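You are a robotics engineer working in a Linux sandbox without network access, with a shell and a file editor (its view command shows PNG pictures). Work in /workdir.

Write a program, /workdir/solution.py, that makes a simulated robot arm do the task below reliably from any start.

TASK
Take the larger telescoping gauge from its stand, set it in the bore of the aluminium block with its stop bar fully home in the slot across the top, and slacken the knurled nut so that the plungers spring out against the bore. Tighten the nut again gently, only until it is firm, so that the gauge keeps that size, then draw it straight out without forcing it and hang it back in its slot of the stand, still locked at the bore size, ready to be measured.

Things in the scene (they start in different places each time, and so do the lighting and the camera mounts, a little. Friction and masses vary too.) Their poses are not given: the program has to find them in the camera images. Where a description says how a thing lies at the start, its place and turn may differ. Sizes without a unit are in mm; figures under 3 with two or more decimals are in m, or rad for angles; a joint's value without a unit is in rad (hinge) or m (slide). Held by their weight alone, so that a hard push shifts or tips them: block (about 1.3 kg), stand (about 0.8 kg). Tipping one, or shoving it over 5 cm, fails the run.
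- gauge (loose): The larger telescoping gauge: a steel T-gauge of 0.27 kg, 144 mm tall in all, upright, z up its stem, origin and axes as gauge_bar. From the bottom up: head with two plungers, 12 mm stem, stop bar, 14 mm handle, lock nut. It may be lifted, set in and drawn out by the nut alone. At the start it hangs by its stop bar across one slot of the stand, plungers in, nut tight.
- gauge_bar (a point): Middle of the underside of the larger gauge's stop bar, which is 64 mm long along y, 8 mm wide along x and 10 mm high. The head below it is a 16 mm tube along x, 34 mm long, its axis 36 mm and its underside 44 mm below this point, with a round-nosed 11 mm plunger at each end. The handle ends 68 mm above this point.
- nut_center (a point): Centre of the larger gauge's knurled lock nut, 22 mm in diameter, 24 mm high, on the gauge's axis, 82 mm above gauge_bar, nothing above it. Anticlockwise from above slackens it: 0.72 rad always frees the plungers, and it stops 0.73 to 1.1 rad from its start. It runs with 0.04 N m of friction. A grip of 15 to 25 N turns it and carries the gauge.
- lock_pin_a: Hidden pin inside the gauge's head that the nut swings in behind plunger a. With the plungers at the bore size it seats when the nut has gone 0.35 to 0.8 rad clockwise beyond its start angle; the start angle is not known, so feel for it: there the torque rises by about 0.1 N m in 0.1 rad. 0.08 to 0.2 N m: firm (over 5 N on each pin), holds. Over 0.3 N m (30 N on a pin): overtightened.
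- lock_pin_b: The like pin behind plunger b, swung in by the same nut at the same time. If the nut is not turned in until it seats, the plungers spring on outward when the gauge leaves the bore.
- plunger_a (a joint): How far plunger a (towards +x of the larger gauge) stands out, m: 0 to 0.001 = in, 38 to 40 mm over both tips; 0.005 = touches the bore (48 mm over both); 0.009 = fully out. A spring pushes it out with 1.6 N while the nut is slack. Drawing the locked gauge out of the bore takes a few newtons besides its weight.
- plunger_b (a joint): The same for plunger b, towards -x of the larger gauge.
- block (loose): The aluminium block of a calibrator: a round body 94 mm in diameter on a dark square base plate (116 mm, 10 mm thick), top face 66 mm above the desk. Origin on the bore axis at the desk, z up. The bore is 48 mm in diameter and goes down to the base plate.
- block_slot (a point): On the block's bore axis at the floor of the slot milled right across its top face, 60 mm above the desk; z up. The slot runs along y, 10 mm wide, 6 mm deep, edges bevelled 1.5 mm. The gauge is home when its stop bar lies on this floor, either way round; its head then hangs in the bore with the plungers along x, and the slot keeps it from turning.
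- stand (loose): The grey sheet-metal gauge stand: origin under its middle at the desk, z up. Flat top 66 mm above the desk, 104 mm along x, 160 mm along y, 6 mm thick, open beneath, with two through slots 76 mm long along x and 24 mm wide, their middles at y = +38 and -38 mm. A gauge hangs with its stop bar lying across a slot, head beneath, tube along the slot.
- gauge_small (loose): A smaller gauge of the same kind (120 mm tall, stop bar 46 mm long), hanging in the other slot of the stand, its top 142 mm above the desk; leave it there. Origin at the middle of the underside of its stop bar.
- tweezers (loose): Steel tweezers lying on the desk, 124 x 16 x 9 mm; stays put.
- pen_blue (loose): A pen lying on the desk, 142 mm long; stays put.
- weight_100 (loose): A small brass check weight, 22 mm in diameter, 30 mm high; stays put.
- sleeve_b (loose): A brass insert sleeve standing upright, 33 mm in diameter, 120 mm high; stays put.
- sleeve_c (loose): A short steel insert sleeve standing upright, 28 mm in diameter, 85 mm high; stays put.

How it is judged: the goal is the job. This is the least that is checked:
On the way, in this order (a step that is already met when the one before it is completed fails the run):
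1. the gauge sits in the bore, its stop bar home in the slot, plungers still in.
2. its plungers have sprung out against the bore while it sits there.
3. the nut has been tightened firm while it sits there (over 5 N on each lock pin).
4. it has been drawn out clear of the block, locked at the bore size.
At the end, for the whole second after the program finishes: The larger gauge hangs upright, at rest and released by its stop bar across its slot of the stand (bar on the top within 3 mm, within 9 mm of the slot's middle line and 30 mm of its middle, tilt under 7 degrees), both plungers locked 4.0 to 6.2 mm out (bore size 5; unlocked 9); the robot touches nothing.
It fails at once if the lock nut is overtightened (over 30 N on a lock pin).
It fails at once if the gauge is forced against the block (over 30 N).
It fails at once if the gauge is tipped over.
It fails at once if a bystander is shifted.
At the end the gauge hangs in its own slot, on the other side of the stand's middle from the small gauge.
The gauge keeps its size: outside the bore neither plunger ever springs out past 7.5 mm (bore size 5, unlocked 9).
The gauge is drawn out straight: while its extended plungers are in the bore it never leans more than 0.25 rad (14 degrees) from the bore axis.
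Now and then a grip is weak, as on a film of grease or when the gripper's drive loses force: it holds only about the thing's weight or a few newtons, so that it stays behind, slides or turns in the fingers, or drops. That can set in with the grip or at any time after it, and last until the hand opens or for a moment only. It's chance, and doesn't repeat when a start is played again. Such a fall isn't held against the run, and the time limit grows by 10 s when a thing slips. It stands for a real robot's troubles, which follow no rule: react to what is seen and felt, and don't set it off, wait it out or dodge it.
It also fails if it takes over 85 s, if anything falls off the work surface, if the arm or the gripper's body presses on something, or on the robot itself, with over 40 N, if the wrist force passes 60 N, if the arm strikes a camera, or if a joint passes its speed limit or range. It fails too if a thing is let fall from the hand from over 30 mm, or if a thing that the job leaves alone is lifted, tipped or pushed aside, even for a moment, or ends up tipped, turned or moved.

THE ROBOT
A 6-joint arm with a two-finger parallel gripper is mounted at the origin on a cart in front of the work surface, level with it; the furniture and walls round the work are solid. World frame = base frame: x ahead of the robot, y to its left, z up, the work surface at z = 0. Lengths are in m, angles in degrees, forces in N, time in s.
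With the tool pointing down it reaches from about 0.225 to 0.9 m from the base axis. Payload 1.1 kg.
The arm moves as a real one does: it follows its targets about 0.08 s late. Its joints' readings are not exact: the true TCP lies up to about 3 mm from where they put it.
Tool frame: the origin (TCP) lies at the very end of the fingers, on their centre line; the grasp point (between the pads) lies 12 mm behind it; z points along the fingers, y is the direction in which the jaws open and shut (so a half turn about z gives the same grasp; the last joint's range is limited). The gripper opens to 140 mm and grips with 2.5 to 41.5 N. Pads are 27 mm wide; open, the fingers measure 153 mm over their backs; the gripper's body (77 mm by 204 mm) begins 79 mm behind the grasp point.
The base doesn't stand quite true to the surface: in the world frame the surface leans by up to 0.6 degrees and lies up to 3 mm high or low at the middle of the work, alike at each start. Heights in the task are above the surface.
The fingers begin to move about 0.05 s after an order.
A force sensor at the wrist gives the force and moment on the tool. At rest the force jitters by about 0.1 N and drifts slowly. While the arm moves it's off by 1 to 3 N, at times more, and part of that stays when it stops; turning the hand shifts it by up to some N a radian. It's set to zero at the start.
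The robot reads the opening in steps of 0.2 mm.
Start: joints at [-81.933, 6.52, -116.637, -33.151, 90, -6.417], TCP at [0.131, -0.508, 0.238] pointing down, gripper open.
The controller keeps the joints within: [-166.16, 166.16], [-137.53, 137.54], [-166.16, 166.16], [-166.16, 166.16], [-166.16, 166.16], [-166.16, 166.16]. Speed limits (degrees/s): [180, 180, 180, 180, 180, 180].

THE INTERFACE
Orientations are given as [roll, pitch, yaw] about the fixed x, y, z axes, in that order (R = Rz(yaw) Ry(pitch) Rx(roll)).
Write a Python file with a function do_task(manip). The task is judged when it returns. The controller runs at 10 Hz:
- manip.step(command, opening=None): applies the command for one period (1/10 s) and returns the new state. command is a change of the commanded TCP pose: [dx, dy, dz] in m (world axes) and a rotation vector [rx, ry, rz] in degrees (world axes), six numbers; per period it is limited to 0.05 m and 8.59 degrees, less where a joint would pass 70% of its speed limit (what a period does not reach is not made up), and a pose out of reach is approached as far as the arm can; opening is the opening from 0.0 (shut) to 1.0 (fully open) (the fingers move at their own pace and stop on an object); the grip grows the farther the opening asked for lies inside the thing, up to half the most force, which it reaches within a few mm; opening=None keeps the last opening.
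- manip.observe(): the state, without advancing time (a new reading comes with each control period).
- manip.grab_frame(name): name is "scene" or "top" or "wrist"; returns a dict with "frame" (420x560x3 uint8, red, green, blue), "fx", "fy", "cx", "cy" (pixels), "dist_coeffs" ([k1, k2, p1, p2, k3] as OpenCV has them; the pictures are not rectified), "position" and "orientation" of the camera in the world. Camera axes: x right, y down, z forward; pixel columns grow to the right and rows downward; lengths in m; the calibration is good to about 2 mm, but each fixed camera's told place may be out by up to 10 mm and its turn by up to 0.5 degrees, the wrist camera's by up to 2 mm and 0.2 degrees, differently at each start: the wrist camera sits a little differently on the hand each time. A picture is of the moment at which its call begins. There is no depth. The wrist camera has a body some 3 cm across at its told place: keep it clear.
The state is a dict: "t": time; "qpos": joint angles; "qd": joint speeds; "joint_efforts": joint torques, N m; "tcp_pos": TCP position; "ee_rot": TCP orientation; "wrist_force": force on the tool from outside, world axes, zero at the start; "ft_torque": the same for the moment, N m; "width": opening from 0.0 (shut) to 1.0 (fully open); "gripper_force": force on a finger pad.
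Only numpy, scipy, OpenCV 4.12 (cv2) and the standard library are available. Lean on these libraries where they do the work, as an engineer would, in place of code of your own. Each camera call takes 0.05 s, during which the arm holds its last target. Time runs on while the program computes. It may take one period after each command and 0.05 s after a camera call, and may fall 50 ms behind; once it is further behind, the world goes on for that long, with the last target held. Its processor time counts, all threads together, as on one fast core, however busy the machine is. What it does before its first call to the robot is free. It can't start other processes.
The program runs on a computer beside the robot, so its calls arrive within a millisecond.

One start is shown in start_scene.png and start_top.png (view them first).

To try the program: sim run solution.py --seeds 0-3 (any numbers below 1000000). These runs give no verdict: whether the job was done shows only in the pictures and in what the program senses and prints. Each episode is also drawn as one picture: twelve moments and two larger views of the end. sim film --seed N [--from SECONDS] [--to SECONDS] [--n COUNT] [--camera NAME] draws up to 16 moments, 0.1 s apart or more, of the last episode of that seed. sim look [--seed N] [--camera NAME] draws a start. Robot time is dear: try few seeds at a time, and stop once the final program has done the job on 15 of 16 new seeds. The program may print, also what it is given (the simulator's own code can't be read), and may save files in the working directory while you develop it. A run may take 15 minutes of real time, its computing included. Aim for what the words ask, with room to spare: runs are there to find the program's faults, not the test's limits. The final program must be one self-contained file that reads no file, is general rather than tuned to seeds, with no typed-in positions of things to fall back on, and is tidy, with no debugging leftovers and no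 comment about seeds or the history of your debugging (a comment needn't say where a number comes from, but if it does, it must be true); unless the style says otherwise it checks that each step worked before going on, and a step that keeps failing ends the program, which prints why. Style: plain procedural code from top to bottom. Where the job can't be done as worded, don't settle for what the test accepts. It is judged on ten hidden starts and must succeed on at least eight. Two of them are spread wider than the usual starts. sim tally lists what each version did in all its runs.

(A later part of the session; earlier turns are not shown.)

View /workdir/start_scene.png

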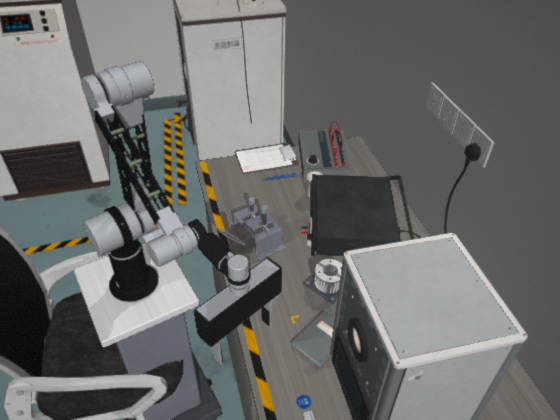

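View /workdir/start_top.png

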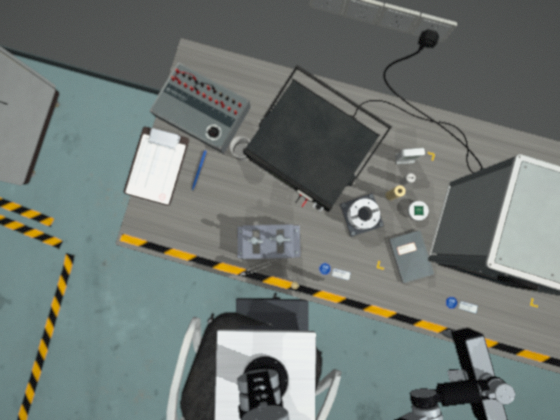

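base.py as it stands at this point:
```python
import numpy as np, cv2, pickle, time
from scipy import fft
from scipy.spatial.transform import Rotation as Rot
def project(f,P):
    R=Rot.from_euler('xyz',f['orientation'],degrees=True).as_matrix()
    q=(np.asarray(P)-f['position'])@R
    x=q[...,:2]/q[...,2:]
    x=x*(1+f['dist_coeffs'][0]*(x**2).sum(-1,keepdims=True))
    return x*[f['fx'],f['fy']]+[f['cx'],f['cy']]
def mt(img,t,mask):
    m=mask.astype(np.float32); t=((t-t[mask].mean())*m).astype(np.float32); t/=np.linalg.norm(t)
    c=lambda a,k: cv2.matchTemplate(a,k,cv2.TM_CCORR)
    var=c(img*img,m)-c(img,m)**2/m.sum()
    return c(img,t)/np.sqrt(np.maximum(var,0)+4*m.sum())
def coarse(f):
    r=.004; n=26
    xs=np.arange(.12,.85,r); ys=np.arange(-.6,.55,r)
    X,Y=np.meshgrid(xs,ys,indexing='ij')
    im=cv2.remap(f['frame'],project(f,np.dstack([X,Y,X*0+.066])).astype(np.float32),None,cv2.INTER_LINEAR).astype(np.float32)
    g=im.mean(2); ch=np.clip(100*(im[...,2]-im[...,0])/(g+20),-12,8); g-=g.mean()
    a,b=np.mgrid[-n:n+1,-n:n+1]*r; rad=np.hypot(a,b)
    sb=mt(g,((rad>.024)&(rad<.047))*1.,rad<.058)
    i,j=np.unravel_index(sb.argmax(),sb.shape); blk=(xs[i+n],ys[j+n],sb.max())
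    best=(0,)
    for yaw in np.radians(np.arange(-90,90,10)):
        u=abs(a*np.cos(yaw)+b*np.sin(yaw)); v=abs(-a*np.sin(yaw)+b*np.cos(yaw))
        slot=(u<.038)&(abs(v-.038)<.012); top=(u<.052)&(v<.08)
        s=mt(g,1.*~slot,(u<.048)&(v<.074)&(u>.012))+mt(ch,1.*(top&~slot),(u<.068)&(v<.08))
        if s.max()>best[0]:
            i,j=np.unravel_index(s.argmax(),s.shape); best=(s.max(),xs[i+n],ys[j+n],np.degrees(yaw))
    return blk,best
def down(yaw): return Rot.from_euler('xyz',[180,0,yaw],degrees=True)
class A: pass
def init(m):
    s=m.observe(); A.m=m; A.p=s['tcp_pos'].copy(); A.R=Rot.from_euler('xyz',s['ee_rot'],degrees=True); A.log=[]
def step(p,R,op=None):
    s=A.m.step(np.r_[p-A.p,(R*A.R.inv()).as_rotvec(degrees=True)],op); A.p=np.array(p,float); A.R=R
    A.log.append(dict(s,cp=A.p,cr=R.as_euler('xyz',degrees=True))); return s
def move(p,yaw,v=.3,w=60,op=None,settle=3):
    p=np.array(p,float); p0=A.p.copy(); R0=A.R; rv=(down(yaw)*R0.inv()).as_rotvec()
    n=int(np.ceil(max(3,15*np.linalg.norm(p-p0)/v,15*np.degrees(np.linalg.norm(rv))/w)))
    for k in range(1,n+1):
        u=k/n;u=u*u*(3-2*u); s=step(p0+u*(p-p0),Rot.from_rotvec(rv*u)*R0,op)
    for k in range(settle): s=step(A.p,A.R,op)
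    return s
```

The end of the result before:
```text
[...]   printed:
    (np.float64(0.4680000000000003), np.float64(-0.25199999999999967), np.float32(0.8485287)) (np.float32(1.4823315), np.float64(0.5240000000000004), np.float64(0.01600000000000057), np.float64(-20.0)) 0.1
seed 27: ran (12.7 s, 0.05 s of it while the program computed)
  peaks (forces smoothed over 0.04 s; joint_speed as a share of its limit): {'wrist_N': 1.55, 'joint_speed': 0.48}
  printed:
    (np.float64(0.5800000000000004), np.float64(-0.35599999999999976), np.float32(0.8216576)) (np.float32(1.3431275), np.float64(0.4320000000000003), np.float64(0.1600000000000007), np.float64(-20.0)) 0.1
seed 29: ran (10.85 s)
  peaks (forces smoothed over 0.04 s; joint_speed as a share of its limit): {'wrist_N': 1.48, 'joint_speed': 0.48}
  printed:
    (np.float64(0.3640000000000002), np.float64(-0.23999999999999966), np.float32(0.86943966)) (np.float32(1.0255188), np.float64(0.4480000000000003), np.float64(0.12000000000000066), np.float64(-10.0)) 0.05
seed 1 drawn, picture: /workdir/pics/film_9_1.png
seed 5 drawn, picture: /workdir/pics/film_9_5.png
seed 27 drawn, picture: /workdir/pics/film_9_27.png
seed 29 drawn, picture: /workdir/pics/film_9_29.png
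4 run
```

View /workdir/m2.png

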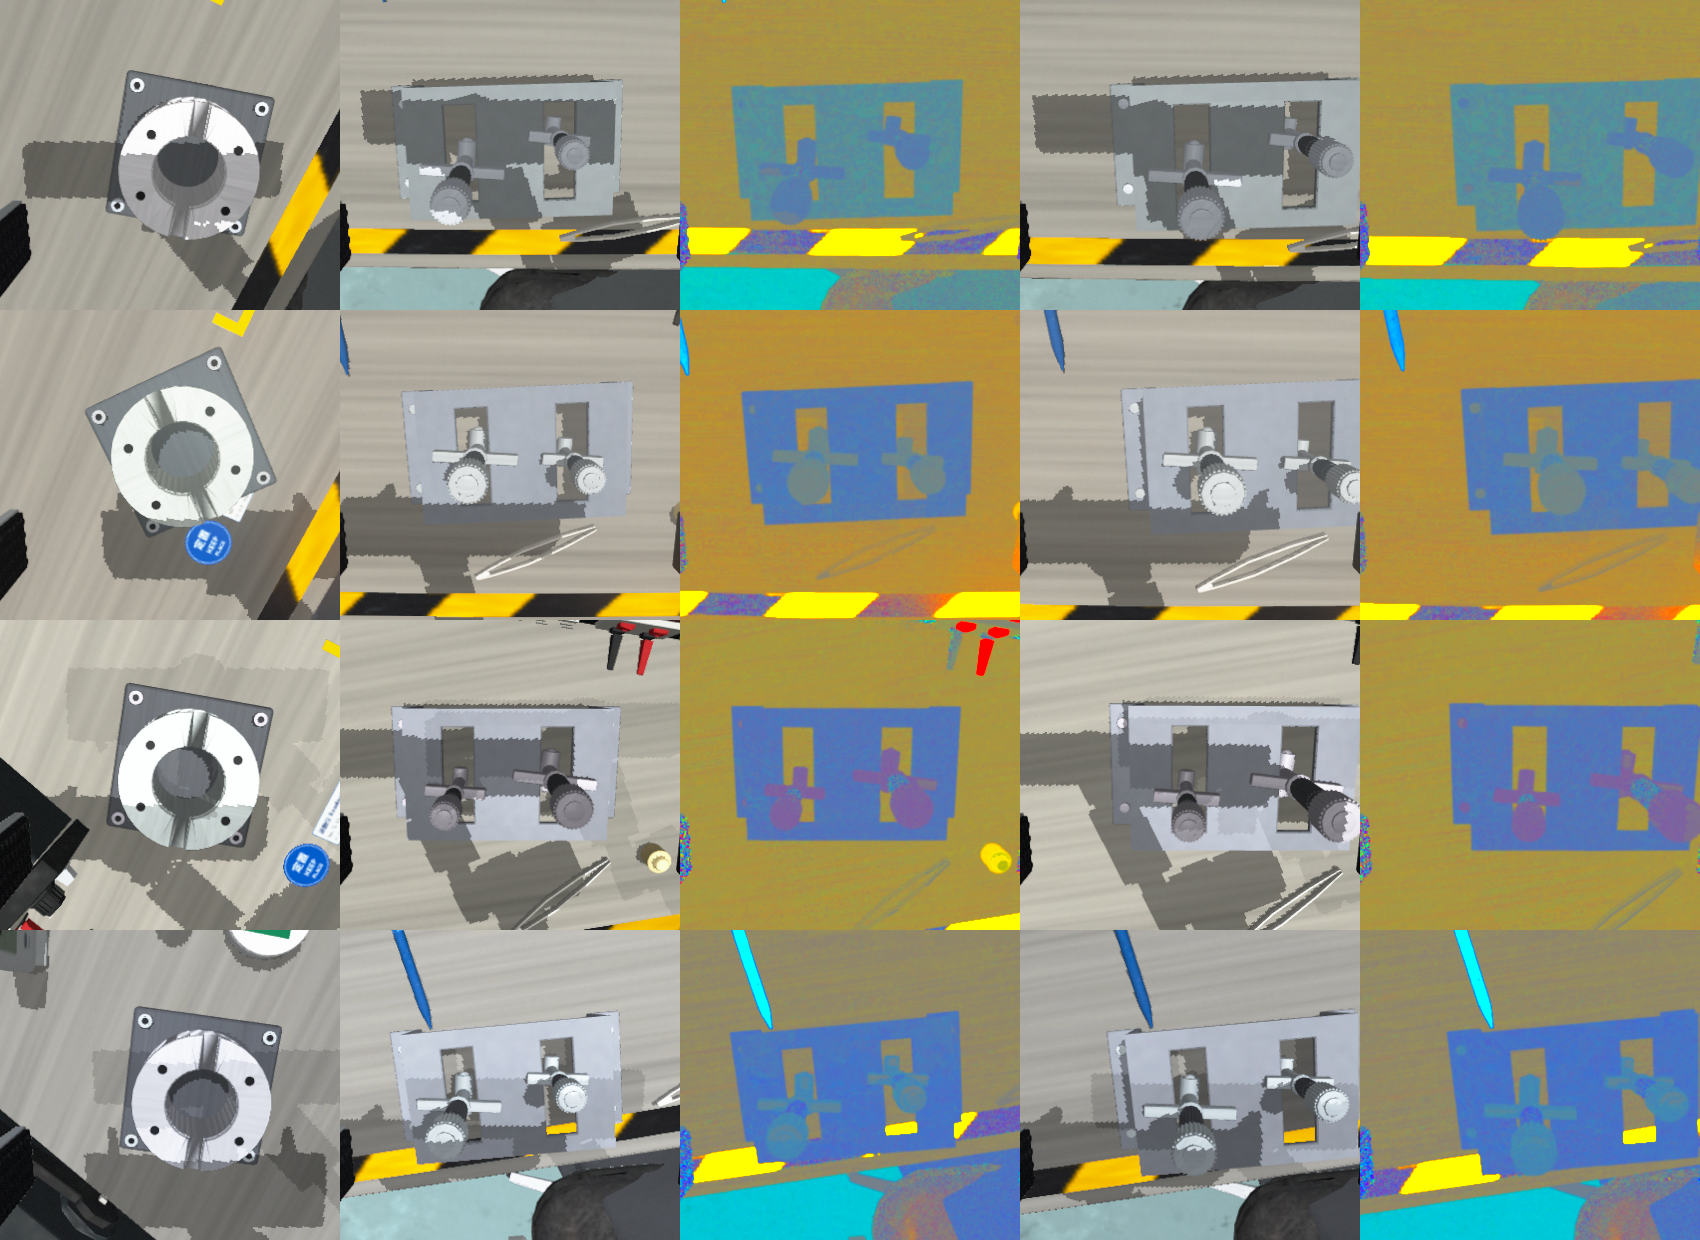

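```bash
cd /workdir; cat > vis.py <<'E'
import numpy as np, cv2
from scipy.ndimage import map_coordinates
from scipy.optimize import least_squares
from scipy.spatial.transform import Rotation as Rot
MM=1e-3
def rotation(rpy): return Rot.from_euler('xyz',rpy,degrees=True)
def make_view(f):
    view=dict(f, R=rotation(f['orientation']).as_matrix())
    log=np.log(f['frame'].astype(np.float32)+6)
    light=log.mean(2,keepdims=True)
    ch=cv2.GaussianBlur(np.dstack([light,7*(log-light)]),(0,0),0.9)
    gx=cv2.Sobel(ch,-1,1,0,scale=1/8); gy=cv2.Sobel(ch,-1,0,1,scale=1/8)
    view['edges']=np.dstack([(gx*gx).sum(2),(gx*gy).sum(2),(gy*gy).sum(2)])
    return view
def project(view,P,shift=np.zeros(3)):
    q=(P-view['position'])@view['R']-shift
    x=q[...,:2]/q[...,2:]
    x=x*(1+view['dist_coeffs'][0]*(x**2).sum(-1,keepdims=True))
    return x*[view['fx'],view['fy']]+[view['cx'],view['cy']]
def rim(cx,cy,r,top,bottom,n,sign=1):
    a=np.linspace(0,2*np.pi,n,endpoint=False); c,s=np.cos(a),np.sin(a)
    return np.c_[cx+r*c,cy+r*s,np.full(n,top),np.full(n,bottom),sign*c,sign*s]
def side(p,q,top,bottom,n):
    d=np.subtract(q,p); nrm=np.array([d[1],-d[0]])/np.hypot(*d)
    return np.c_[p+np.outer((np.arange(n)+.5)/n,d),np.tile([top,bottom,*nrm],(n,1))]
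def box(cy,hx,hy,top,bottom,nx,ny,sign=1):
    c=[(hx,cy-hy),(hx,cy+hy),(-hx,cy+hy),(-hx,cy-hy)]
    o=np.vstack([side(c[i],c[(i+1)%4],top,bottom,nx if i%2 else ny) for i in range(4)])
    o[:,4:]*=sign; return o
HOLES=[(sx*29.1,sy*21.2) for sx in(1,-1) for sy in (1,-1)]
BLOCK=np.vstack([rim(x,y,3,0,0,16) for x,y in HOLES])
STAND=np.vstack([box(0,52,80,0,-6,0,40),box(38,38,12,0,-6,20,8,-1),box(-38,38,12,0,-6,20,8,-1)])
BAR=box(0,4,32,10,0,5,40); BAR=BAR[abs(BAR[:,1])>13]
GAUGE=np.vstack([rim(0,0,11.2,94,70,48),BAR])
def frame_of(pose): return rotation([pose[4],pose[5],0])*rotation([0,0,pose[3]])
def silhouette(view,model,pose):
    R=frame_of(pose).as_matrix(); eye=(view['position']-pose[:3])@R/MM
    facing=((eye[:2]-model[:,:2])*model[:,4:]).sum(1)>0
    P=np.c_[model[:,:2],np.where(facing,model[:,3],model[:,2])]
    keep=np.ones(len(P),bool)
    if model is GAUGE:
        for z in (70,82,94):
            hit=P[:,:2]+(eye[:2]-P[:,:2])*((z-P[:,2])/(eye[2]-P[:,2]))[:,None]
            keep&=(P[:,2]>10)|(np.hypot(*hit.T)>12.5)
    T=np.c_[-model[:,5],model[:,4],np.zeros(len(P))]
    P,T=P[keep]*MM,T[keep]*MM
    t=project(view,(P+T)@R.T+pose[:3])-project(view,P@R.T+pose[:3])
    return P,np.c_[t[:,1],-t[:,0]]/np.hypot(*t.T)[:,None]
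def across(view,uv,n):
    J=cv2.remap(view['edges'],uv.astype(np.float32),None,cv2.INTER_LINEAR)
    e=J[...,0]*n[...,0]**2+2*J[...,1]*n[...,0]*n[...,1]+J[...,2]*n[...,1]**2
    return np.maximum(e,0),J[...,0]+J[...,2]
def evidence(view,uv,n):
    e,tot=across(view,uv,n)
    return ((2*e-tot)/(tot+.04**2)).mean(-1)
def search(views,model,pose,ru,rv,yaws,step):
    u,v=np.meshgrid(np.arange(-ru,ru+step/2,step),np.arange(-rv,rv+step/2,step))
    shifts=rotation([0,0,pose[3]]).apply(np.c_[u.ravel(),v.ravel(),0*u.ravel()]*MM)
    best=(-1,None)
    for dy in yaws:
        p=pose+[0,0,0,dy,0,0]; s=0
        for view in views:
            P,n=silhouette(view,model,p); W=frame_of(p).apply(P)+p[:3]
            s=s+evidence(view,project(view,W+shifts[:,None]),n)/len(views)
        k=s.argmax()
        if s[k]>best[0]: best=(s[k],p+np.r_[shifts[k],0,0,0])
    return best
def refine(views,model,pose,sigma,reaches=(4,2.5,1.5,1.5),cam=1e-6):
    x0=np.r_[pose,0,0]; x=x0.copy(); sigma=np.r_[sigma,cam,cam]
    for reach in reaches:
        obs=[]; off=np.arange(-reach,reach+.01,.25)
        for view in views:
            P,n=silhouette(view,model,x[:6]); uv=project(view,frame_of(x).apply(P)+x[:3],np.r_[x[6:],0])
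            e,tot=across(view,uv[:,None]+off[:,None]*n[:,None],n[:,None])
            k=e.argmax(1); i=np.arange(len(k))
            ok=(k>0)&(k<len(off)-1)&(e[i,k]>.7*tot[i,k])&(e[i,k]>.015**2)
            w=np.maximum(e-.7*e[i,k][:,None],0)*(abs(off-off[k][:,None])<1.1)+1e-12
            d=(w*off).sum(1)/w.sum(1)
            obs.append((view,P[ok],n[ok],(uv+d[:,None]*n)[ok],len(P)))
        def res(d):
            x=x0+d*sigma; R=frame_of(x).as_matrix()
            r=np.concatenate([((project(v,P@R.T+x[:3],np.r_[x[6:],0])-uv)*n).sum(1) for v,P,n,uv,_ in obs])
            return np.r_[np.sign(r)*np.sqrt(np.log1p((r/.6)**2)),d]
        sol=least_squares(res,(x-x0)/sigma,method='lm',max_nfev=80,xtol=1e-3,ftol=1e-3); x=x0+sol.x*sigma
    r=sol.fun[:-8]
    return x[:6],x[6:],(abs(r)<1).sum()/sum(o[4] for o in obs),np.sqrt(np.mean(r**2))*.6
def find_holes(view,xy):
    r=.6*MM; g=np.arange(-125,126)*r
    X,Y=np.meshgrid(xy[0]+g,xy[1]+g,indexing='ij')
    im=cv2.remap(view['frame'],project(view,np.dstack([X,Y,X*0+.066])).astype(np.float32),None,cv2.INTER_LINEAR)
    im=np.log(im.mean(2,dtype=np.float32)+10)
    ring=np.zeros((19,19),np.uint8); cv2.circle(ring,(9,9),9,1,1)
    spot=cv2.dilate(cv2.erode(cv2.blur(im,(3,3)),ring)-cv2.blur(im,(5,5)),np.ones((2,2)))
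    best=(-9,None)
    for yaw in range(-90,90,2):
        o=np.round(rotation([0,0,yaw]).apply(np.c_[HOLES,np.zeros(4)])[:,:2]*MM/r).astype(int)
        s=np.mean([np.minimum(spot[65+i:186+i,65+j:186+j],1.2) for i,j in o],0)
        if s.max()>best[0]:
            i,j=np.unravel_index(s.argmax(),s.shape); best=(s.max(),np.array([xy[0]+g[65+i],xy[1]+g[65+j],.066,yaw,0,0]))
    return best
def draw(view,model,pose,box=110,z=3):
    P,n=silhouette(view,model,pose); uv=project(view,frame_of(pose).apply(P)+pose[:3]); c=uv.mean(0).astype(int)
    im=cv2.getRectSubPix(view['frame'],(2*box+1,2*box+1),tuple(map(float,c))); im=cv2.resize(im,None,fx=z,fy=z,interpolation=cv2.INTER_CUBIC)
    for p in (uv-c+box+.5)*z: cv2.circle(im,tuple(p.astype(int)),1,(255,0,0),-1)
    return im
E
cat > t1.py <<'E'
from vis import *
import pickle,glob,time
cv2.setNumThreads(0)
np.set_printoptions(precision=2,suppress=True,linewidth=170)
K=np.array([1e3,1e3,1e3,1,1,1]); o=[];o2=[]
for p in sorted(glob.glob('d/p[12]*')):
    d=pickle.load(open(p,'rb')); print(p); t=time.time()
    B=[make_view(f) for tag,f,s in d['V'] if tag=='b']; S=[make_view(f) for tag,f,s in d['V'] if tag=='s']
    sc,b=find_holes(B[0],d['blk'][:2]); print(' holes',round(sc,2),b*K)
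    for v in B:
        r=refine([v],BLOCK,find_holes(v,b[:2])[1],[.005,.005,.005,3,.01,.01],(3,2,1.5)); print('   single',r[0]*K,np.array(r[2:]))
    b,cam,inl,rms=refine(B,BLOCK,b,[.005,.005,.005,3,.01,.01],(7,4,2,1.5),.003); print(' block',b*K,cam*1e3,np.array([inl,rms]),time.time()-t)
    for v in B+S: v['position']=v['position']+v['R'][:,:2]@cam
    st=d['st']; s0=np.array([st[1],st[2],b[2],st[3],0,0]); t=time.time()
    sc,s=search(S[:1],STAND,s0,24,24,np.arange(-10,11,2),2); s,_,inl,rms=refine(S[:1],STAND,s,[.005,.005,.005,3,.01,.01]); print(' stand',round(sc,2),s*K,np.array([inl,rms]),time.time()-t)
    print('   all',refine(S,STAND,s,[.005,.005,.005,3,.01,.01])[0]*K)
    c=[search(S[:1],GAUGE,s+np.r_[frame_of(s).apply([0,sg*.038,0]),0,0,0],26,6,np.arange(-12,13,3),1) for sg in (1,-1)]
    print(' gauge scores',c[0][0],c[1][0],time.time()-t); g0=max(c,key=lambda a:a[0])[1]
    for v in S:
        g,_,inl,rms=refine([v],GAUGE,g0,[.003,.003,.0005,3,.5,.5],(3,2,1.5)); print('   g',g*K,(g[:3]+frame_of(g).apply([0,0,.082]))*1e3,np.array([inl,rms]))
    g,_,inl,rms=refine(S,GAUGE,g0,[.003,.003,.002,3,.5,.5],(3,2,1.5)); print('   G',g*K,(g[:3]+frame_of(g).apply([0,0,.082]))*1e3,np.array([inl,rms]),frame_of(s).inv().apply(g[:3]-s[:3])*1e3)
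    o.append(np.vstack([draw(B[0],BLOCK,b,60,2)[:240,:240],draw(S[0],STAND,s,120,1)[:240,:240]]));o2.append(draw(S[0],GAUGE,g,52,4))
o2.append(o2[0]*0)
cv2.imwrite('m.png',np.vstack([np.hstack(o),np.hstack(o2[:4]),np.hstack(o2[4:])])[...,::-1])
E
OMP_NUM_THREADS=1 OPENBLAS_NUM_THREADS=1 python3 t1.py
```

View /workdir/m.png

```text
d/p1_396180.pkl
 holes 1.2 [ 392.4 -203.2   66.   -10.     0.     0. ]
   single [ 393.2  -203.19   66.89   -8.64    0.      0.  ] [1.   0.35]
   single [ 393.44 -205.45   66.59   -8.52    0.      0.  ] [1.   0.34]
 block [ 394.93 -204.1    66.35   -8.57    0.      0.  ] [-0.42 -1.97] [1.   0.35] 0.7176692485809326
 stand 0.73 [607.4  182.4   70.51 -18.41   0.     0.  ] [0.83 0.18] 0.3855602741241455
   all [607.45 182.52  70.11 -18.42   0.     0.  ]
 gauge scores 0.6674150028213929 0.33263954333393186 0.8277244567871094
   g [624.36 216.52  70.12 -25.43   0.49   0.5 ] [625.08 215.82 152.12] [0.75 0.37]
   g [624.44 217.08  70.41 -24.77   0.14   0.64] [625.35 216.89 152.41] [0.74 0.42]
   g [624.67 216.6   70.04 -25.3    0.42   0.59] [625.52 216.   152.04] [0.73 0.36]
   g [624.63 216.44  70.19 -24.98  -0.13   0.3 ] [625.07 216.62 152.18] [0.63 0.37]
   G [624.27 216.95  68.23 -25.19   0.44   0.47] [624.95 216.33 150.22] [0.69 0.38] [ 5.1  38.11 -2.28]
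d/p1_408092.pkl
 holes 1.2 [ 394.8 -306.6   66.    26.     0.     0. ]
   single [ 394.76 -305.85   63.93   27.43   -0.      0.  ] [1.   0.34]
   single [ 394.79 -308.32   63.81   27.48   -0.      0.  ] [1.   0.35]
 block [ 396.53 -307.04   63.38   27.46   -0.      0.  ] [-0.24 -2.19] [1.   0.34] 0.6364035606384277
 stand 0.67 [576.23  97.83  67.9   -5.38   0.     0.  ] [0.83 0.23] 0.34062814712524414
   all [576.14  97.93  67.4   -5.42   0.     0.  ]
 gauge scores 0.625885030378288 0.2379711018201468 0.7583088874816895
   g [577.84 136.52  67.24  -9.55   0.46   0.66] [578.79 135.86 149.24] [0.71 0.42]
   g [577.49 136.86  67.53 -10.7   -0.23   0.71] [578.51 137.19 149.52] [0.62 0.41]
   g [577.97 136.53  67.08  -9.72   0.4    0.29] [578.4  135.96 149.08] [0.75 0.44]
   g [577.72 136.28  67.59  -9.38  -0.28   0.23] [578.05 136.69 149.59] [0.57 0.47]
   G [577.18 136.77  64.42  -9.64   0.08   0.51] [577.91 136.66 146.42] [0.63 0.46] [-2.71 38.86 -3.48]
d/p1_484104.pkl
 holes 1.2 [ 476.2 -293.2   66.   -14.     0.     0. ]
   single [ 476.51 -292.61   64.93  -13.48    0.      0.  ] [1.  0.3]
   single [ 476.58 -295.3    64.93  -13.38    0.      0.  ] [1.  0.3]
 block [ 478.46 -293.9    64.4   -13.43    0.      0.  ] [-0.26 -2.38] [1.  0.3] 0.6142077445983887
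 stand 0.75 [507.09 101.89  69.05  -0.59   0.     0.  ] [0.86 0.2 ] 0.33735203742980957
   all [507.05 101.88  68.69  -0.63   0.     0.  ]
 gauge scores 0.3087364260091841 0.5186283254406124 0.7117321491241455
   g [515.12  61.79  68.46  -8.82   0.31   0.8 ] [516.27  61.35 150.46] [0.79 0.4 ]
   g [516.09  61.59  68.79  -7.1   -0.85   0.05] [516.17  62.8  150.78] [0.62 0.35]
   g [515.62  61.76  69.03  -9.09   0.83   0.27] [516.    60.56 151.02] [0.62 0.36]
   g [515.27  61.74  68.44  -8.63   0.35   0.73] [516.31  61.25 150.43] [0.78 0.4 ]
   G [515.05  61.54  67.26  -8.81   0.36   0.64] [515.96  61.02 149.26] [0.66 0.43] [  8.37 -40.26  -1.79]
d/p2_364120.pkl
 holes 1.17 [ 364. -237.   66.   -2.    0.    0.]
   single [ 363.48 -237.1    65.51   -0.6    -0.      0.  ] [1.   0.25]
   single [ 361.9  -239.04   65.85   -0.52    0.      0.  ] [1.   0.28]
   single [ 362.88 -241.3    65.48   -0.47    0.      0.  ] [1.   0.29]
 block [ 364.04 -239.32   65.09   -0.53    0.      0.  ] [-0.17 -2.3 ] [1.   0.27] 0.5163192749023438
 stand 0.6 [450.9  116.69  69.59 -12.61   0.     0.  ] [0.74 0.23] 0.2706449031829834
   all [450.92 116.65  69.55 -12.61   0.     0.  ]
 gauge scores 0.617110299305363 0.2542352399897798 0.536236047744751
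   g [448.1  155.07  69.17 -17.96   0.4    0.22] [448.42 154.5  151.17] [0.63 0.33]
   g [448.1  154.8   69.02 -17.71   0.27   0.19] [448.38 154.41 151.02] [0.64 0.4 ]
   g [447.95 154.74  69.48 -17.54  -0.36  -0.12] [447.79 155.25 151.47] [0.56 0.37]
   G [447.79 155.17  68.03 -17.88   0.39   0.14] [447.98 154.62 150.03] [0.6  0.37] [-11.44  36.88  -1.56]
d/p2_384064.pkl
 holes 1.03 [ 391.2 -264.6   66.    34.     0.     0. ]
   single [ 390.75 -264.62   65.22   34.57   -0.     -0.  ] [1.   0.17]
   single [ 388.05 -265.06   65.17   34.64   -0.      0.  ] [1.   0.17]
   single [ 387.42 -267.77   64.89   34.62    0.      0.  ] [1.   0.21]
 block [ 391.86 -264.5    65.36   34.57   -0.     -0.  ] [-1.11 -0.04] [0.38 0.19] 0.5253689289093018
 stand 0.77 [496.15  51.23  68.89 -11.65   0.     0.  ] [0.88 0.25] 0.26561522483825684
   all [496.25  51.19  69.02 -11.65   0.     0.  ]
 gauge scores 0.6849791678643344 0.29567107151341937 0.5302972793579102
   g [504.78  86.27  68.42 -17.34   0.57   0.44] [505.41  85.46 150.42] [0.81 0.34]
   g [504.92  86.02  68.38 -17.25   0.32   0.61] [505.8   85.57 150.37] [0.78 0.38]
   g [504.53  86.06  68.39 -17.14   0.54   0.65] [505.46  85.28 150.38] [0.73 0.4 ]
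   G [504.56  86.3   67.05 -17.29   0.44   0.4 ] [505.14  85.67 149.05] [0.76 0.38] [ 1.15 36.05 -1.84]
d/p2_468016.pkl
 holes 1.18 [ 469.2 -255.6   66.     0.     0.     0. ]
   single [ 468.47 -255.41   63.79    0.26   -0.      0.  ] [1.  0.3]
   single [ 469.25 -255.7    64.      0.27    0.      0.  ] [1.   0.29]
   single [ 469.73 -255.13   63.81    0.36    0.      0.  ] [1.   0.29]
 block [ 469.05 -255.01   63.92    0.3     0.      0.  ] [-0.63  0.31] [1.   0.29] 0.6825652122497559
 stand 0.72 [522.66  16.82  67.98 -24.35   0.     0.  ] [0.78 0.19] 0.34599900245666504
   all [522.73  16.8   67.78 -24.33   0.     0.  ]
 gauge scores 0.3210947813568452 0.7204634078471485 0.7154452800750732
   g [506.37 -15.96  67.48 -31.15   0.06   0.84] [507.57 -16.04 149.47] [0.73 0.38]
   g [506.7  -15.79  67.85 -31.39   0.38  -0.08] [506.59 -16.34 149.84] [0.68 0.33]
   g [506.49 -15.4   67.32 -31.52   0.59   0.79] [507.62 -16.25 149.3 ] [0.75 0.42]
   G [506.18 -15.62  65.92 -31.35   0.35   0.61] [507.05 -16.12 147.92] [0.69 0.39] [ -1.64 -36.35  -2.06]
d/p2_580160.pkl
 holes 1.2 [ 571.6 -353.    66.     0.     0.     0. ]
   single [ 570.83 -352.87   63.43    2.3    -0.      0.  ] [1.   0.24]
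   single [ 571.49 -354.7    63.45    2.32    0.      0.  ] [1.   0.29]
   single [ 573.38 -354.89   63.01    2.35    0.      0.  ] [1.   0.25]
 block [ 572.52 -353.3    63.09    2.33    0.      0.  ] [-1.6  -0.78] [1.   0.26] 0.6946830749511719
 stand 0.63 [426.78 161.21  68.58 -18.99   0.     0.  ] [0.79 0.28] 0.2630429267883301
   all [426.81 161.25  68.62 -18.96   0.     0.  ]
 gauge scores 0.6312616229528055 0.2786865912992449 0.49123525619506836
   g [433.9  200.71  68.24 -23.04   0.43   0.94] [435.25 200.1  150.23] [0.66 0.41]
   g [434.02 201.08  67.76 -23.04   0.52   1.2 ] [435.74 200.34 149.74] [0.64 0.4 ]
   g [434.96 200.22  68.34 -26.67  -0.09  -0.28] [434.55 200.35 150.34] [0.59 0.41]
   G [434.42 200.74  65.13 -26.18   0.06   0.3 ] [434.85 200.65 147.13] [0.65 0.39] [-5.63 39.86 -3.45]
```

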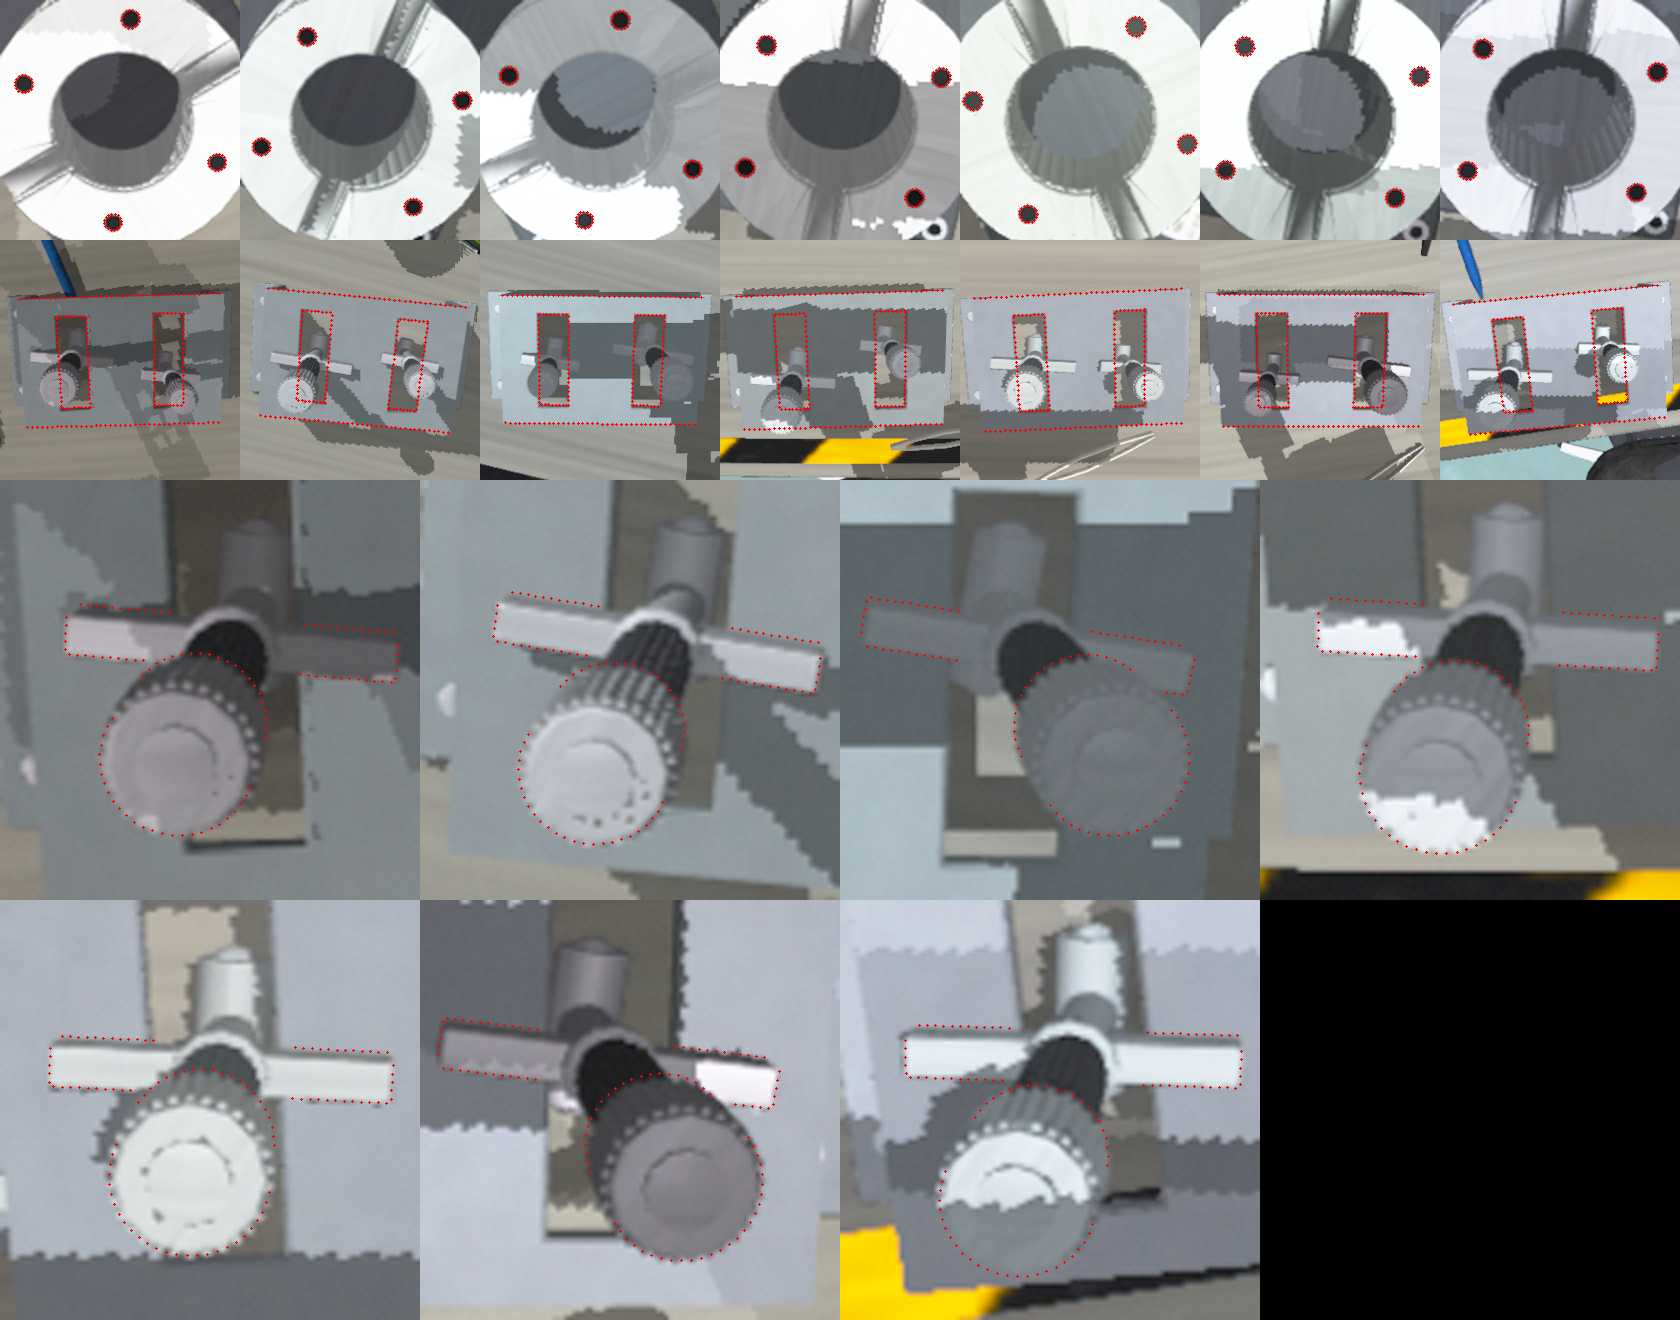

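```bash
cd /workdir; cat > t2.py <<'E'
import vis
from vis import *
import pickle,glob,time
from scipy.optimize import minimize
cv2.setNumThreads(0)
np.set_printoptions(precision=2,suppress=True,linewidth=170)
K=np.array([1e3,1e3,1e3,1,1,1]); D=[]
for p in sorted(glob.glob('d/p[12]*')):
    d=pickle.load(open(p,'rb'))
    B=[make_view(f) for tag,f,s in d['V'] if tag=='b']; S=[make_view(f) for tag,f,s in d['V'] if tag=='s']
    bs=np.array([refine([v],BLOCK,find_holes(v,d['blk'][:2])[1],[.005,.005,.005,3,.01,.01],(3,2,1.5))[0] for v in B])
    ax=[v['R'][:,0] for v in B]
    A=np.vstack([[[1,0,-a[0],a[1]],[0,1,-a[1],-a[0]]] for a in ax]); sol,res,_,_=np.linalg.lstsq(A,bs[:,:2].ravel())
    print(p,sol*1e3,(A@sol-bs[:,:2].ravel())*1e3)
    for v in B+S:
        a=v['R'][:,0]; v['position']=v['position']-[a[0]*sol[2]-a[1]*sol[3],a[1]*sol[2]+a[0]*sol[3],0]*np.array(-1)*1
    print(np.array([refine([v],BLOCK,find_holes(v,d['blk'][:2])[1],[.005,.005,.005,3,.01,.01],(3,2,1.5))[0] for v in B])[:,:3].ravel()*1e3)
    st=d['st']; s0=np.array([st[1],st[2],.066,st[3],0,0])
    sc,s=search(S[:1],STAND,s0,24,24,np.arange(-10,11,2),2); s=refine(S,STAND,s,[.005,.005,.005,3,.01,.01])[0]
    c=[search(S[:1],GAUGE,s+np.r_[frame_of(s).apply([0,sg*.038,0]),0,0,0],26,6,np.arange(-12,13,3),1) for sg in (1,-1)]
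    g0=max(c,key=lambda a:a[0])[1]; g=refine(S,GAUGE,g0,[.003,.003,.0001,3,.5,.5],(3,2,1.5))[0]
    D.append((S,s,g))
pickle.dump(D,open('d/D.pkl','wb'))
def cost(q):
    M=rim(0,0,*q,96); t=[]
    for S,s,g in D:
        r=refine(S,M,g,[.003,.003,1e-6,1e-3,1e-3,1e-3],(2,1.5)); t.append((r[2],r[3]))
    return np.mean(t,0)
for r in (10.6,10.9,11.2):
  for top in (91,92.5,94):
    print(r,top,[np.round(cost((r,top,b)),3).tolist() for b in (69,70.5,72)])
E
OMP_NUM_THREADS=1 OPENBLAS_NUM_THREADS=1 python3 t2.py
```

```text
d/p1_396180.pkl [ 394.94 -204.16   -0.37    1.95] [-0. -0. -0.  0.]
[ 394.94 -204.16   66.9   394.94 -204.16   66.59]
d/p1_408092.pkl [ 396.53 -307.06   -0.22    2.14] [-0.  0. -0.  0.]
[ 396.53 -307.06   63.93  396.54 -307.06   63.81]
d/p1_484104.pkl [ 478.47 -293.9    -0.26    2.33] [-0. -0.  0. -0.]
[ 478.47 -293.9    64.93  478.46 -293.91   64.93]
d/p2_364120.pkl [ 364.06 -239.33   -0.17    2.26] [ 0.03 -0.04 -0.07  0.02  0.04  0.01]
[ 364.03 -239.29   65.5   364.14 -239.36   65.86  364.02 -239.34   65.48]
d/p2_384064.pkl [ 389.73 -266.87    1.4     2.04] [ 0.01  0.   -0.01 -0.01  0.    0.01]
[ 389.72 -266.87   65.22  389.74 -266.86   65.17  389.73 -266.88   64.89]
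d/p2_468016.pkl [ 469.06 -255.01   -0.63   -0.3 ] [ 0.01 -0.01 -0.03  0.    0.02  0.01]
[ 469.04 -255.     63.79  469.09 -255.02   64.    469.04 -255.02   63.82]
d/p2_580160.pkl [ 572.53 -353.35   -1.56    0.76] [ 0.03 -0.   -0.04 -0.02  0.01  0.02]
[ 572.5  -353.35   63.44  572.56 -353.33   63.46  572.52 -353.38   63.01]
10.6 91 [[0.35, 0.474], [0.335, 0.455], [0.324, 0.441]]
10.6 92.5 [[0.479, 0.48], [0.377, 0.514], [0.346, 0.471]]
10.6 94 [[0.553, 0.441], [0.542, 0.456], [0.437, 0.506]]
10.9 91 [[0.54, 0.475], [0.426, 0.512], [0.38, 0.473]]
10.9 92.5 [[0.606, 0.437], [0.606, 0.447], [0.496, 0.501]]
10.9 94 [[0.549, 0.457], [0.631, 0.421], [0.619, 0.422]]
11.2 91 [[0.637, 0.42], [0.661, 0.422], [0.587, 0.47]]
11.2 92.5 [[0.591, 0.442], [0.669, 0.403], [0.686, 0.386]]
11.2 94 [[0.454, 0.483], [0.534, 0.473], [0.621, 0.419]]
```

```bash
cd /workdir; sed -i 's/rim(0,0,11.2,94,70,48)/rim(0,0,11.2,92.5,71.5,48)/; s/rim(x,y,3,0,0,16)/rim(x,y,2.8,0,0,16)/' vis.py
(cat base.py | sed 's/def project(f,P)/def project0(f,P)/; s/project(f,np/project0(f,np/'; cat vis.py; cat <<'E'
np.set_printoptions(precision=2,suppress=True,linewidth=170)
K=np.array([1e3,1e3,1e3,1,1,1])
def do_task(m):
    top=m.grab_frame('top'); init(m); blk,st=coarse(top)
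    V=[]; cs=np.zeros(2); marks=[]
    def mark(n): marks.append((n,len(A.log))); print(n,round(m.observe()['t'],1))
    def look(tag):
        f=m.grab_frame('wrist'); V.append((tag,dict(f),m.observe())); v=make_view(f); a=v['R'][:,0]
        v['position']=v['position']+[a[0]*cs[0]-a[1]*cs[1],a[1]*cs[0]+a[0]*cs[1],0]; return v
    def trim(p,yaw):
        for k in range(3):
            s=step(A.p+.7*(p-m.observe()['tcp_pos']),A.R); step(A.p,A.R)
    try:
        move([.27,-.3,.25],-70,settle=0); bs=[];ax=[]
        for yaw in (-70,20):
            move([blk[0],blk[1],.17],yaw,w=100); v=look('b'); ax.append(v['R'][:,0])
            bs.append(refine([v],BLOCK,find_holes(v,blk[:2])[1],[.005,.005,.005,3,.01,.01],(3,2,1.5))[0])
        bs=np.array(bs);M=np.vstack([[[1,0,-a[0],a[1]],[0,1,-a[1],-a[0]]] for a in ax]); sol=np.linalg.lstsq(M,bs[:,:2].ravel(),rcond=None)[0]
        cs[:]=sol[2:]; b=bs.mean(0); b[:2]=sol[:2]; print('block',b*K,cs*1e3)
        move([blk[0],blk[1],.22],20,settle=0); move([st[1],st[2],.22],st[3]); v=look('s')
        sc,s=search([v],STAND,np.array([st[1],st[2],b[2],st[3],0,0]),24,24,np.arange(-10,11,2),2); s=refine([v],STAND,s,[.005,.005,.005,3,.01,.01])[0]
        c=[search([v],GAUGE,s+np.r_[frame_of(s).apply([0,sg*.038,0]),0,0,0],26,6,np.arange(-12,13,3),1) for sg in (1,-1)]
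        g=max(c,key=lambda a:a[0])[1]; print('stand',s*K,c[0][0],c[1][0])
        move(g[:3]+[0,0,.112],g[3],op=.4); v=look('g'); g=search([v],GAUGE,g,2,2,np.arange(-4,5,1),.5)[1]
        g,_,inl,rms=refine([v],GAUGE,g,[.003,.003,.0003,3,.5,.5],(2,1.5)); print('gauge',g*K,inl)
        nut=g[:3]+frame_of(g).apply([0,0,.082]); P=nut-[0,0,.022]
        move(P+[0,0,.04],g[3]);move(P,g[3],v=.1,settle=1); trim(P,g[3]); look('pre'); mark('close')
        for k in range(12): step(A.p,A.R,.1)
        look('held'); mark('lift'); move(A.p+[0,0,.07],g[3],v=.08); v=look('held')
        def inhand(v,p,yaw):
            s=m.observe(); p0=np.r_[s['tcp_pos']+[0,0,-.06],yaw,0,0]
            r=refine([v],GAUGE,p0,[.002,.002,.002,3,1,1],(3,2,1.5)); print('inhand',(r[0]-p0)*K,r[2:]); return r[0]
        inhand(v,0,g[3]); mark('carry')
        move(A.p+[0,0,.07],g[3],settle=0); move([b[0],b[1],A.p[2]],b[3],settle=0)
        T=b[:3]+[0,0,.06+.008]
        move(T+[0,0,.05],b[3]); trim(T+[0,0,.05],0); inhand(look('held'),0,b[3]); mark('insert')
        move(A.p-[0,0,.05],b[3],v=.06); trim(T,0); inhand(look('held'),0,b[3]); mark('seat')
        f0=np.mean([step(A.p,A.R)['wrist_force'] for k in range(3)],0)
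        for k in range(40):
            r=step(A.p-[0,0,.0005],A.R)
            if r['wrist_force'][2]-f0[2]>5: break
        print('seat z',(r['tcp_pos']-b[:3])*1e3)
        mark('hold');t0=np.mean([step(A.p,A.R)['ft_torque'][2] for k in range(5)]); look('seated'); mark('slack'); yaw=b[3]
        for k in range(70):
            yaw+=2 if k<20 else .7; r=step(A.p,down(yaw))
            if r['ft_torque'][2]-t0<-.11: break
        for k in range(4): step(A.p,A.R)
        print('slack',yaw-b[3]); look('slack'); mark('tight')
        for k in range(150):
            yaw-=2.5 if yaw-b[3]>-12 else .6; r=step(A.p,down(yaw))
            if r['ft_torque'][2]-t0>.14: break
        for k in range(6): step(A.p,A.R)
        print('tight',yaw-b[3]); look('tight'); mark('relax')
        for k in range(12):
            yaw+=.4; r=step(A.p,down(yaw))
            if r['ft_torque'][2]-t0<.01: break
        for k in range(3): step(A.p,A.R)
        mark('draw'); move(A.p+[0,0,.07],yaw,v=.04); inhand(look('held'),0,b[3]); mark('back')
        move(A.p+[0,0,.08],yaw,settle=0); y2=yaw+s[3]-b[3]
        H=s[:3]+frame_of(s).apply([0,.038*np.sign(frame_of(s).inv().apply(g[:3]-s[:3])[1]),0])+[0,0,.06]
        move([H[0],H[1],A.p[2]],y2,settle=0); move(H+[0,0,.055],y2); trim(H+[0,0,.055],0); look('held'); mark('hang'); move(A.p-[0,0,.05],y2,v=.06)
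        f0=np.mean([step(A.p,A.R)['wrist_force'] for k in range(3)],0)
        for k in range(25):
            r=step(A.p-[0,0,.0005],A.R)
            if r['wrist_force'][2]-f0[2]>3: break
        print('hang z',(r['tcp_pos']-H)*1e3); mark('open')
        for k in range(6): step(A.p,A.R,.35)
        move(A.p+[0,0,.06],y2); look('end')
    finally:
        pickle.dump(dict(V=V,log=A.log,marks=marks),open('/workdir/d/p3_%d.pkl'%int(blk[0]*1e3*1000+st[2]*1000),'wb'))
E
) > probe3.py; sim run probe3.py --seeds 0,1
```

```text
seed 0: ran (49.18 s, 0.57 s of it while the program computed)
  peaks (forces smoothed over 0.04 s; joint_speed as a share of its limit): {'wrist_N': 8.16, 'joint_speed': 0.48}
  printed:
    block [ 478.48 -293.89   65.41  -13.44    0.      0.  ] [-0.29  2.21]
    stand [507.03 101.86  69.54  -0.59   0.     0.  ] 0.27741673726271077 0.5410470402193335
    gauge [515.32  61.73  69.44  -8.39   0.55   0.5 ] 0.7830188679245284
    close 10.5
    lift 11.8
    inhand [-1.33  0.31 -1.83 -0.33  0.47  0.53] (np.float64(0.5849056603773585), np.float64(0.3949836553484654))
    carry 13.5
    inhand [-1.13 -0.04 -0.92 -0.25  0.38  0.61] (np.float64(0.5660377358490566), np.float64(0.3761766119794065))
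    insert 17.2
    inhand [-1.21  0.45 -1.63 -0.31  0.59  0.45] (np.float64(0.6509433962264151), np.float64(0.3394382454672664))
    seat 19.4
    seat z [ 1.12 -0.93 55.74]
    hold 22.6
    slack 23.2
    slack 54.70000000000003
    tight 27.7
    tight -40.400000000000034
    relax 35.7
    draw 37.0
    inhand [-0.86  0.84 -1.89 -2.15  0.55  0.09] (np.float64(0.5769230769230769), np.float64(0.40865147796043494))
    back 40.0
    hang 43.7
    hang z [0.12 0.16 0.08]
    open 46.6
seed 1: ran (48.17 s, 0.37 s of it while the program computed)
  peaks (forces smoothed over 0.04 s; joint_speed as a share of its limit): {'wrist_N': 6.76, 'joint_speed': 0.48}
  printed:
    block [ 389.7  -266.84   65.44   34.6    -0.      0.  ] [1.41 1.94]
    stand [497.38  48.29  68.96 -11.66   0.     0.  ] 0.6906140857312736 0.2942611923298822
    gauge [506.11  82.88  68.79 -17.34   0.3    0.41] 0.7547169811320755
    close 9.7
    lift 10.9
    inhand [-1.01  0.36 -1.48  0.04  0.4   0.46] (np.float64(0.660377358490566), np.float64(0.3871477893631567))
    carry 12.7
    inhand [-0.91 -0.54 -1.04  0.02 -0.06  0.64] (np.float64(0.6037735849056604), np.float64(0.4023641641987325))
    insert 16.4
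    inhand [-0.9  -0.41 -1.34  0.01 -0.11  0.64] (np.float64(0.6698113207547169), np.float64(0.4100908468169279))
    seat 18.7
    seat z [ 0.67 -1.2  55.19]
    hold 21.9
    slack 22.4
    slack 58.200000000000074
    tight 27.5
    tight -36.49999999999993
    relax 34.7
    draw 35.7
    inhand [-0.54 -0.17 -0.16 -2.37 -0.17  0.52] (np.float64(0.5048543689320388), np.float64(0.4016282373280567))
    back 38.8
    hang 42.6
    hang z [ 0.42  0.06 -0.12]
    open 45.6
seed 0 drawn, picture: /workdir/pics/film_11_0.png
seed 1 drawn, picture: /workdir/pics/film_11_1.png
2 run
```

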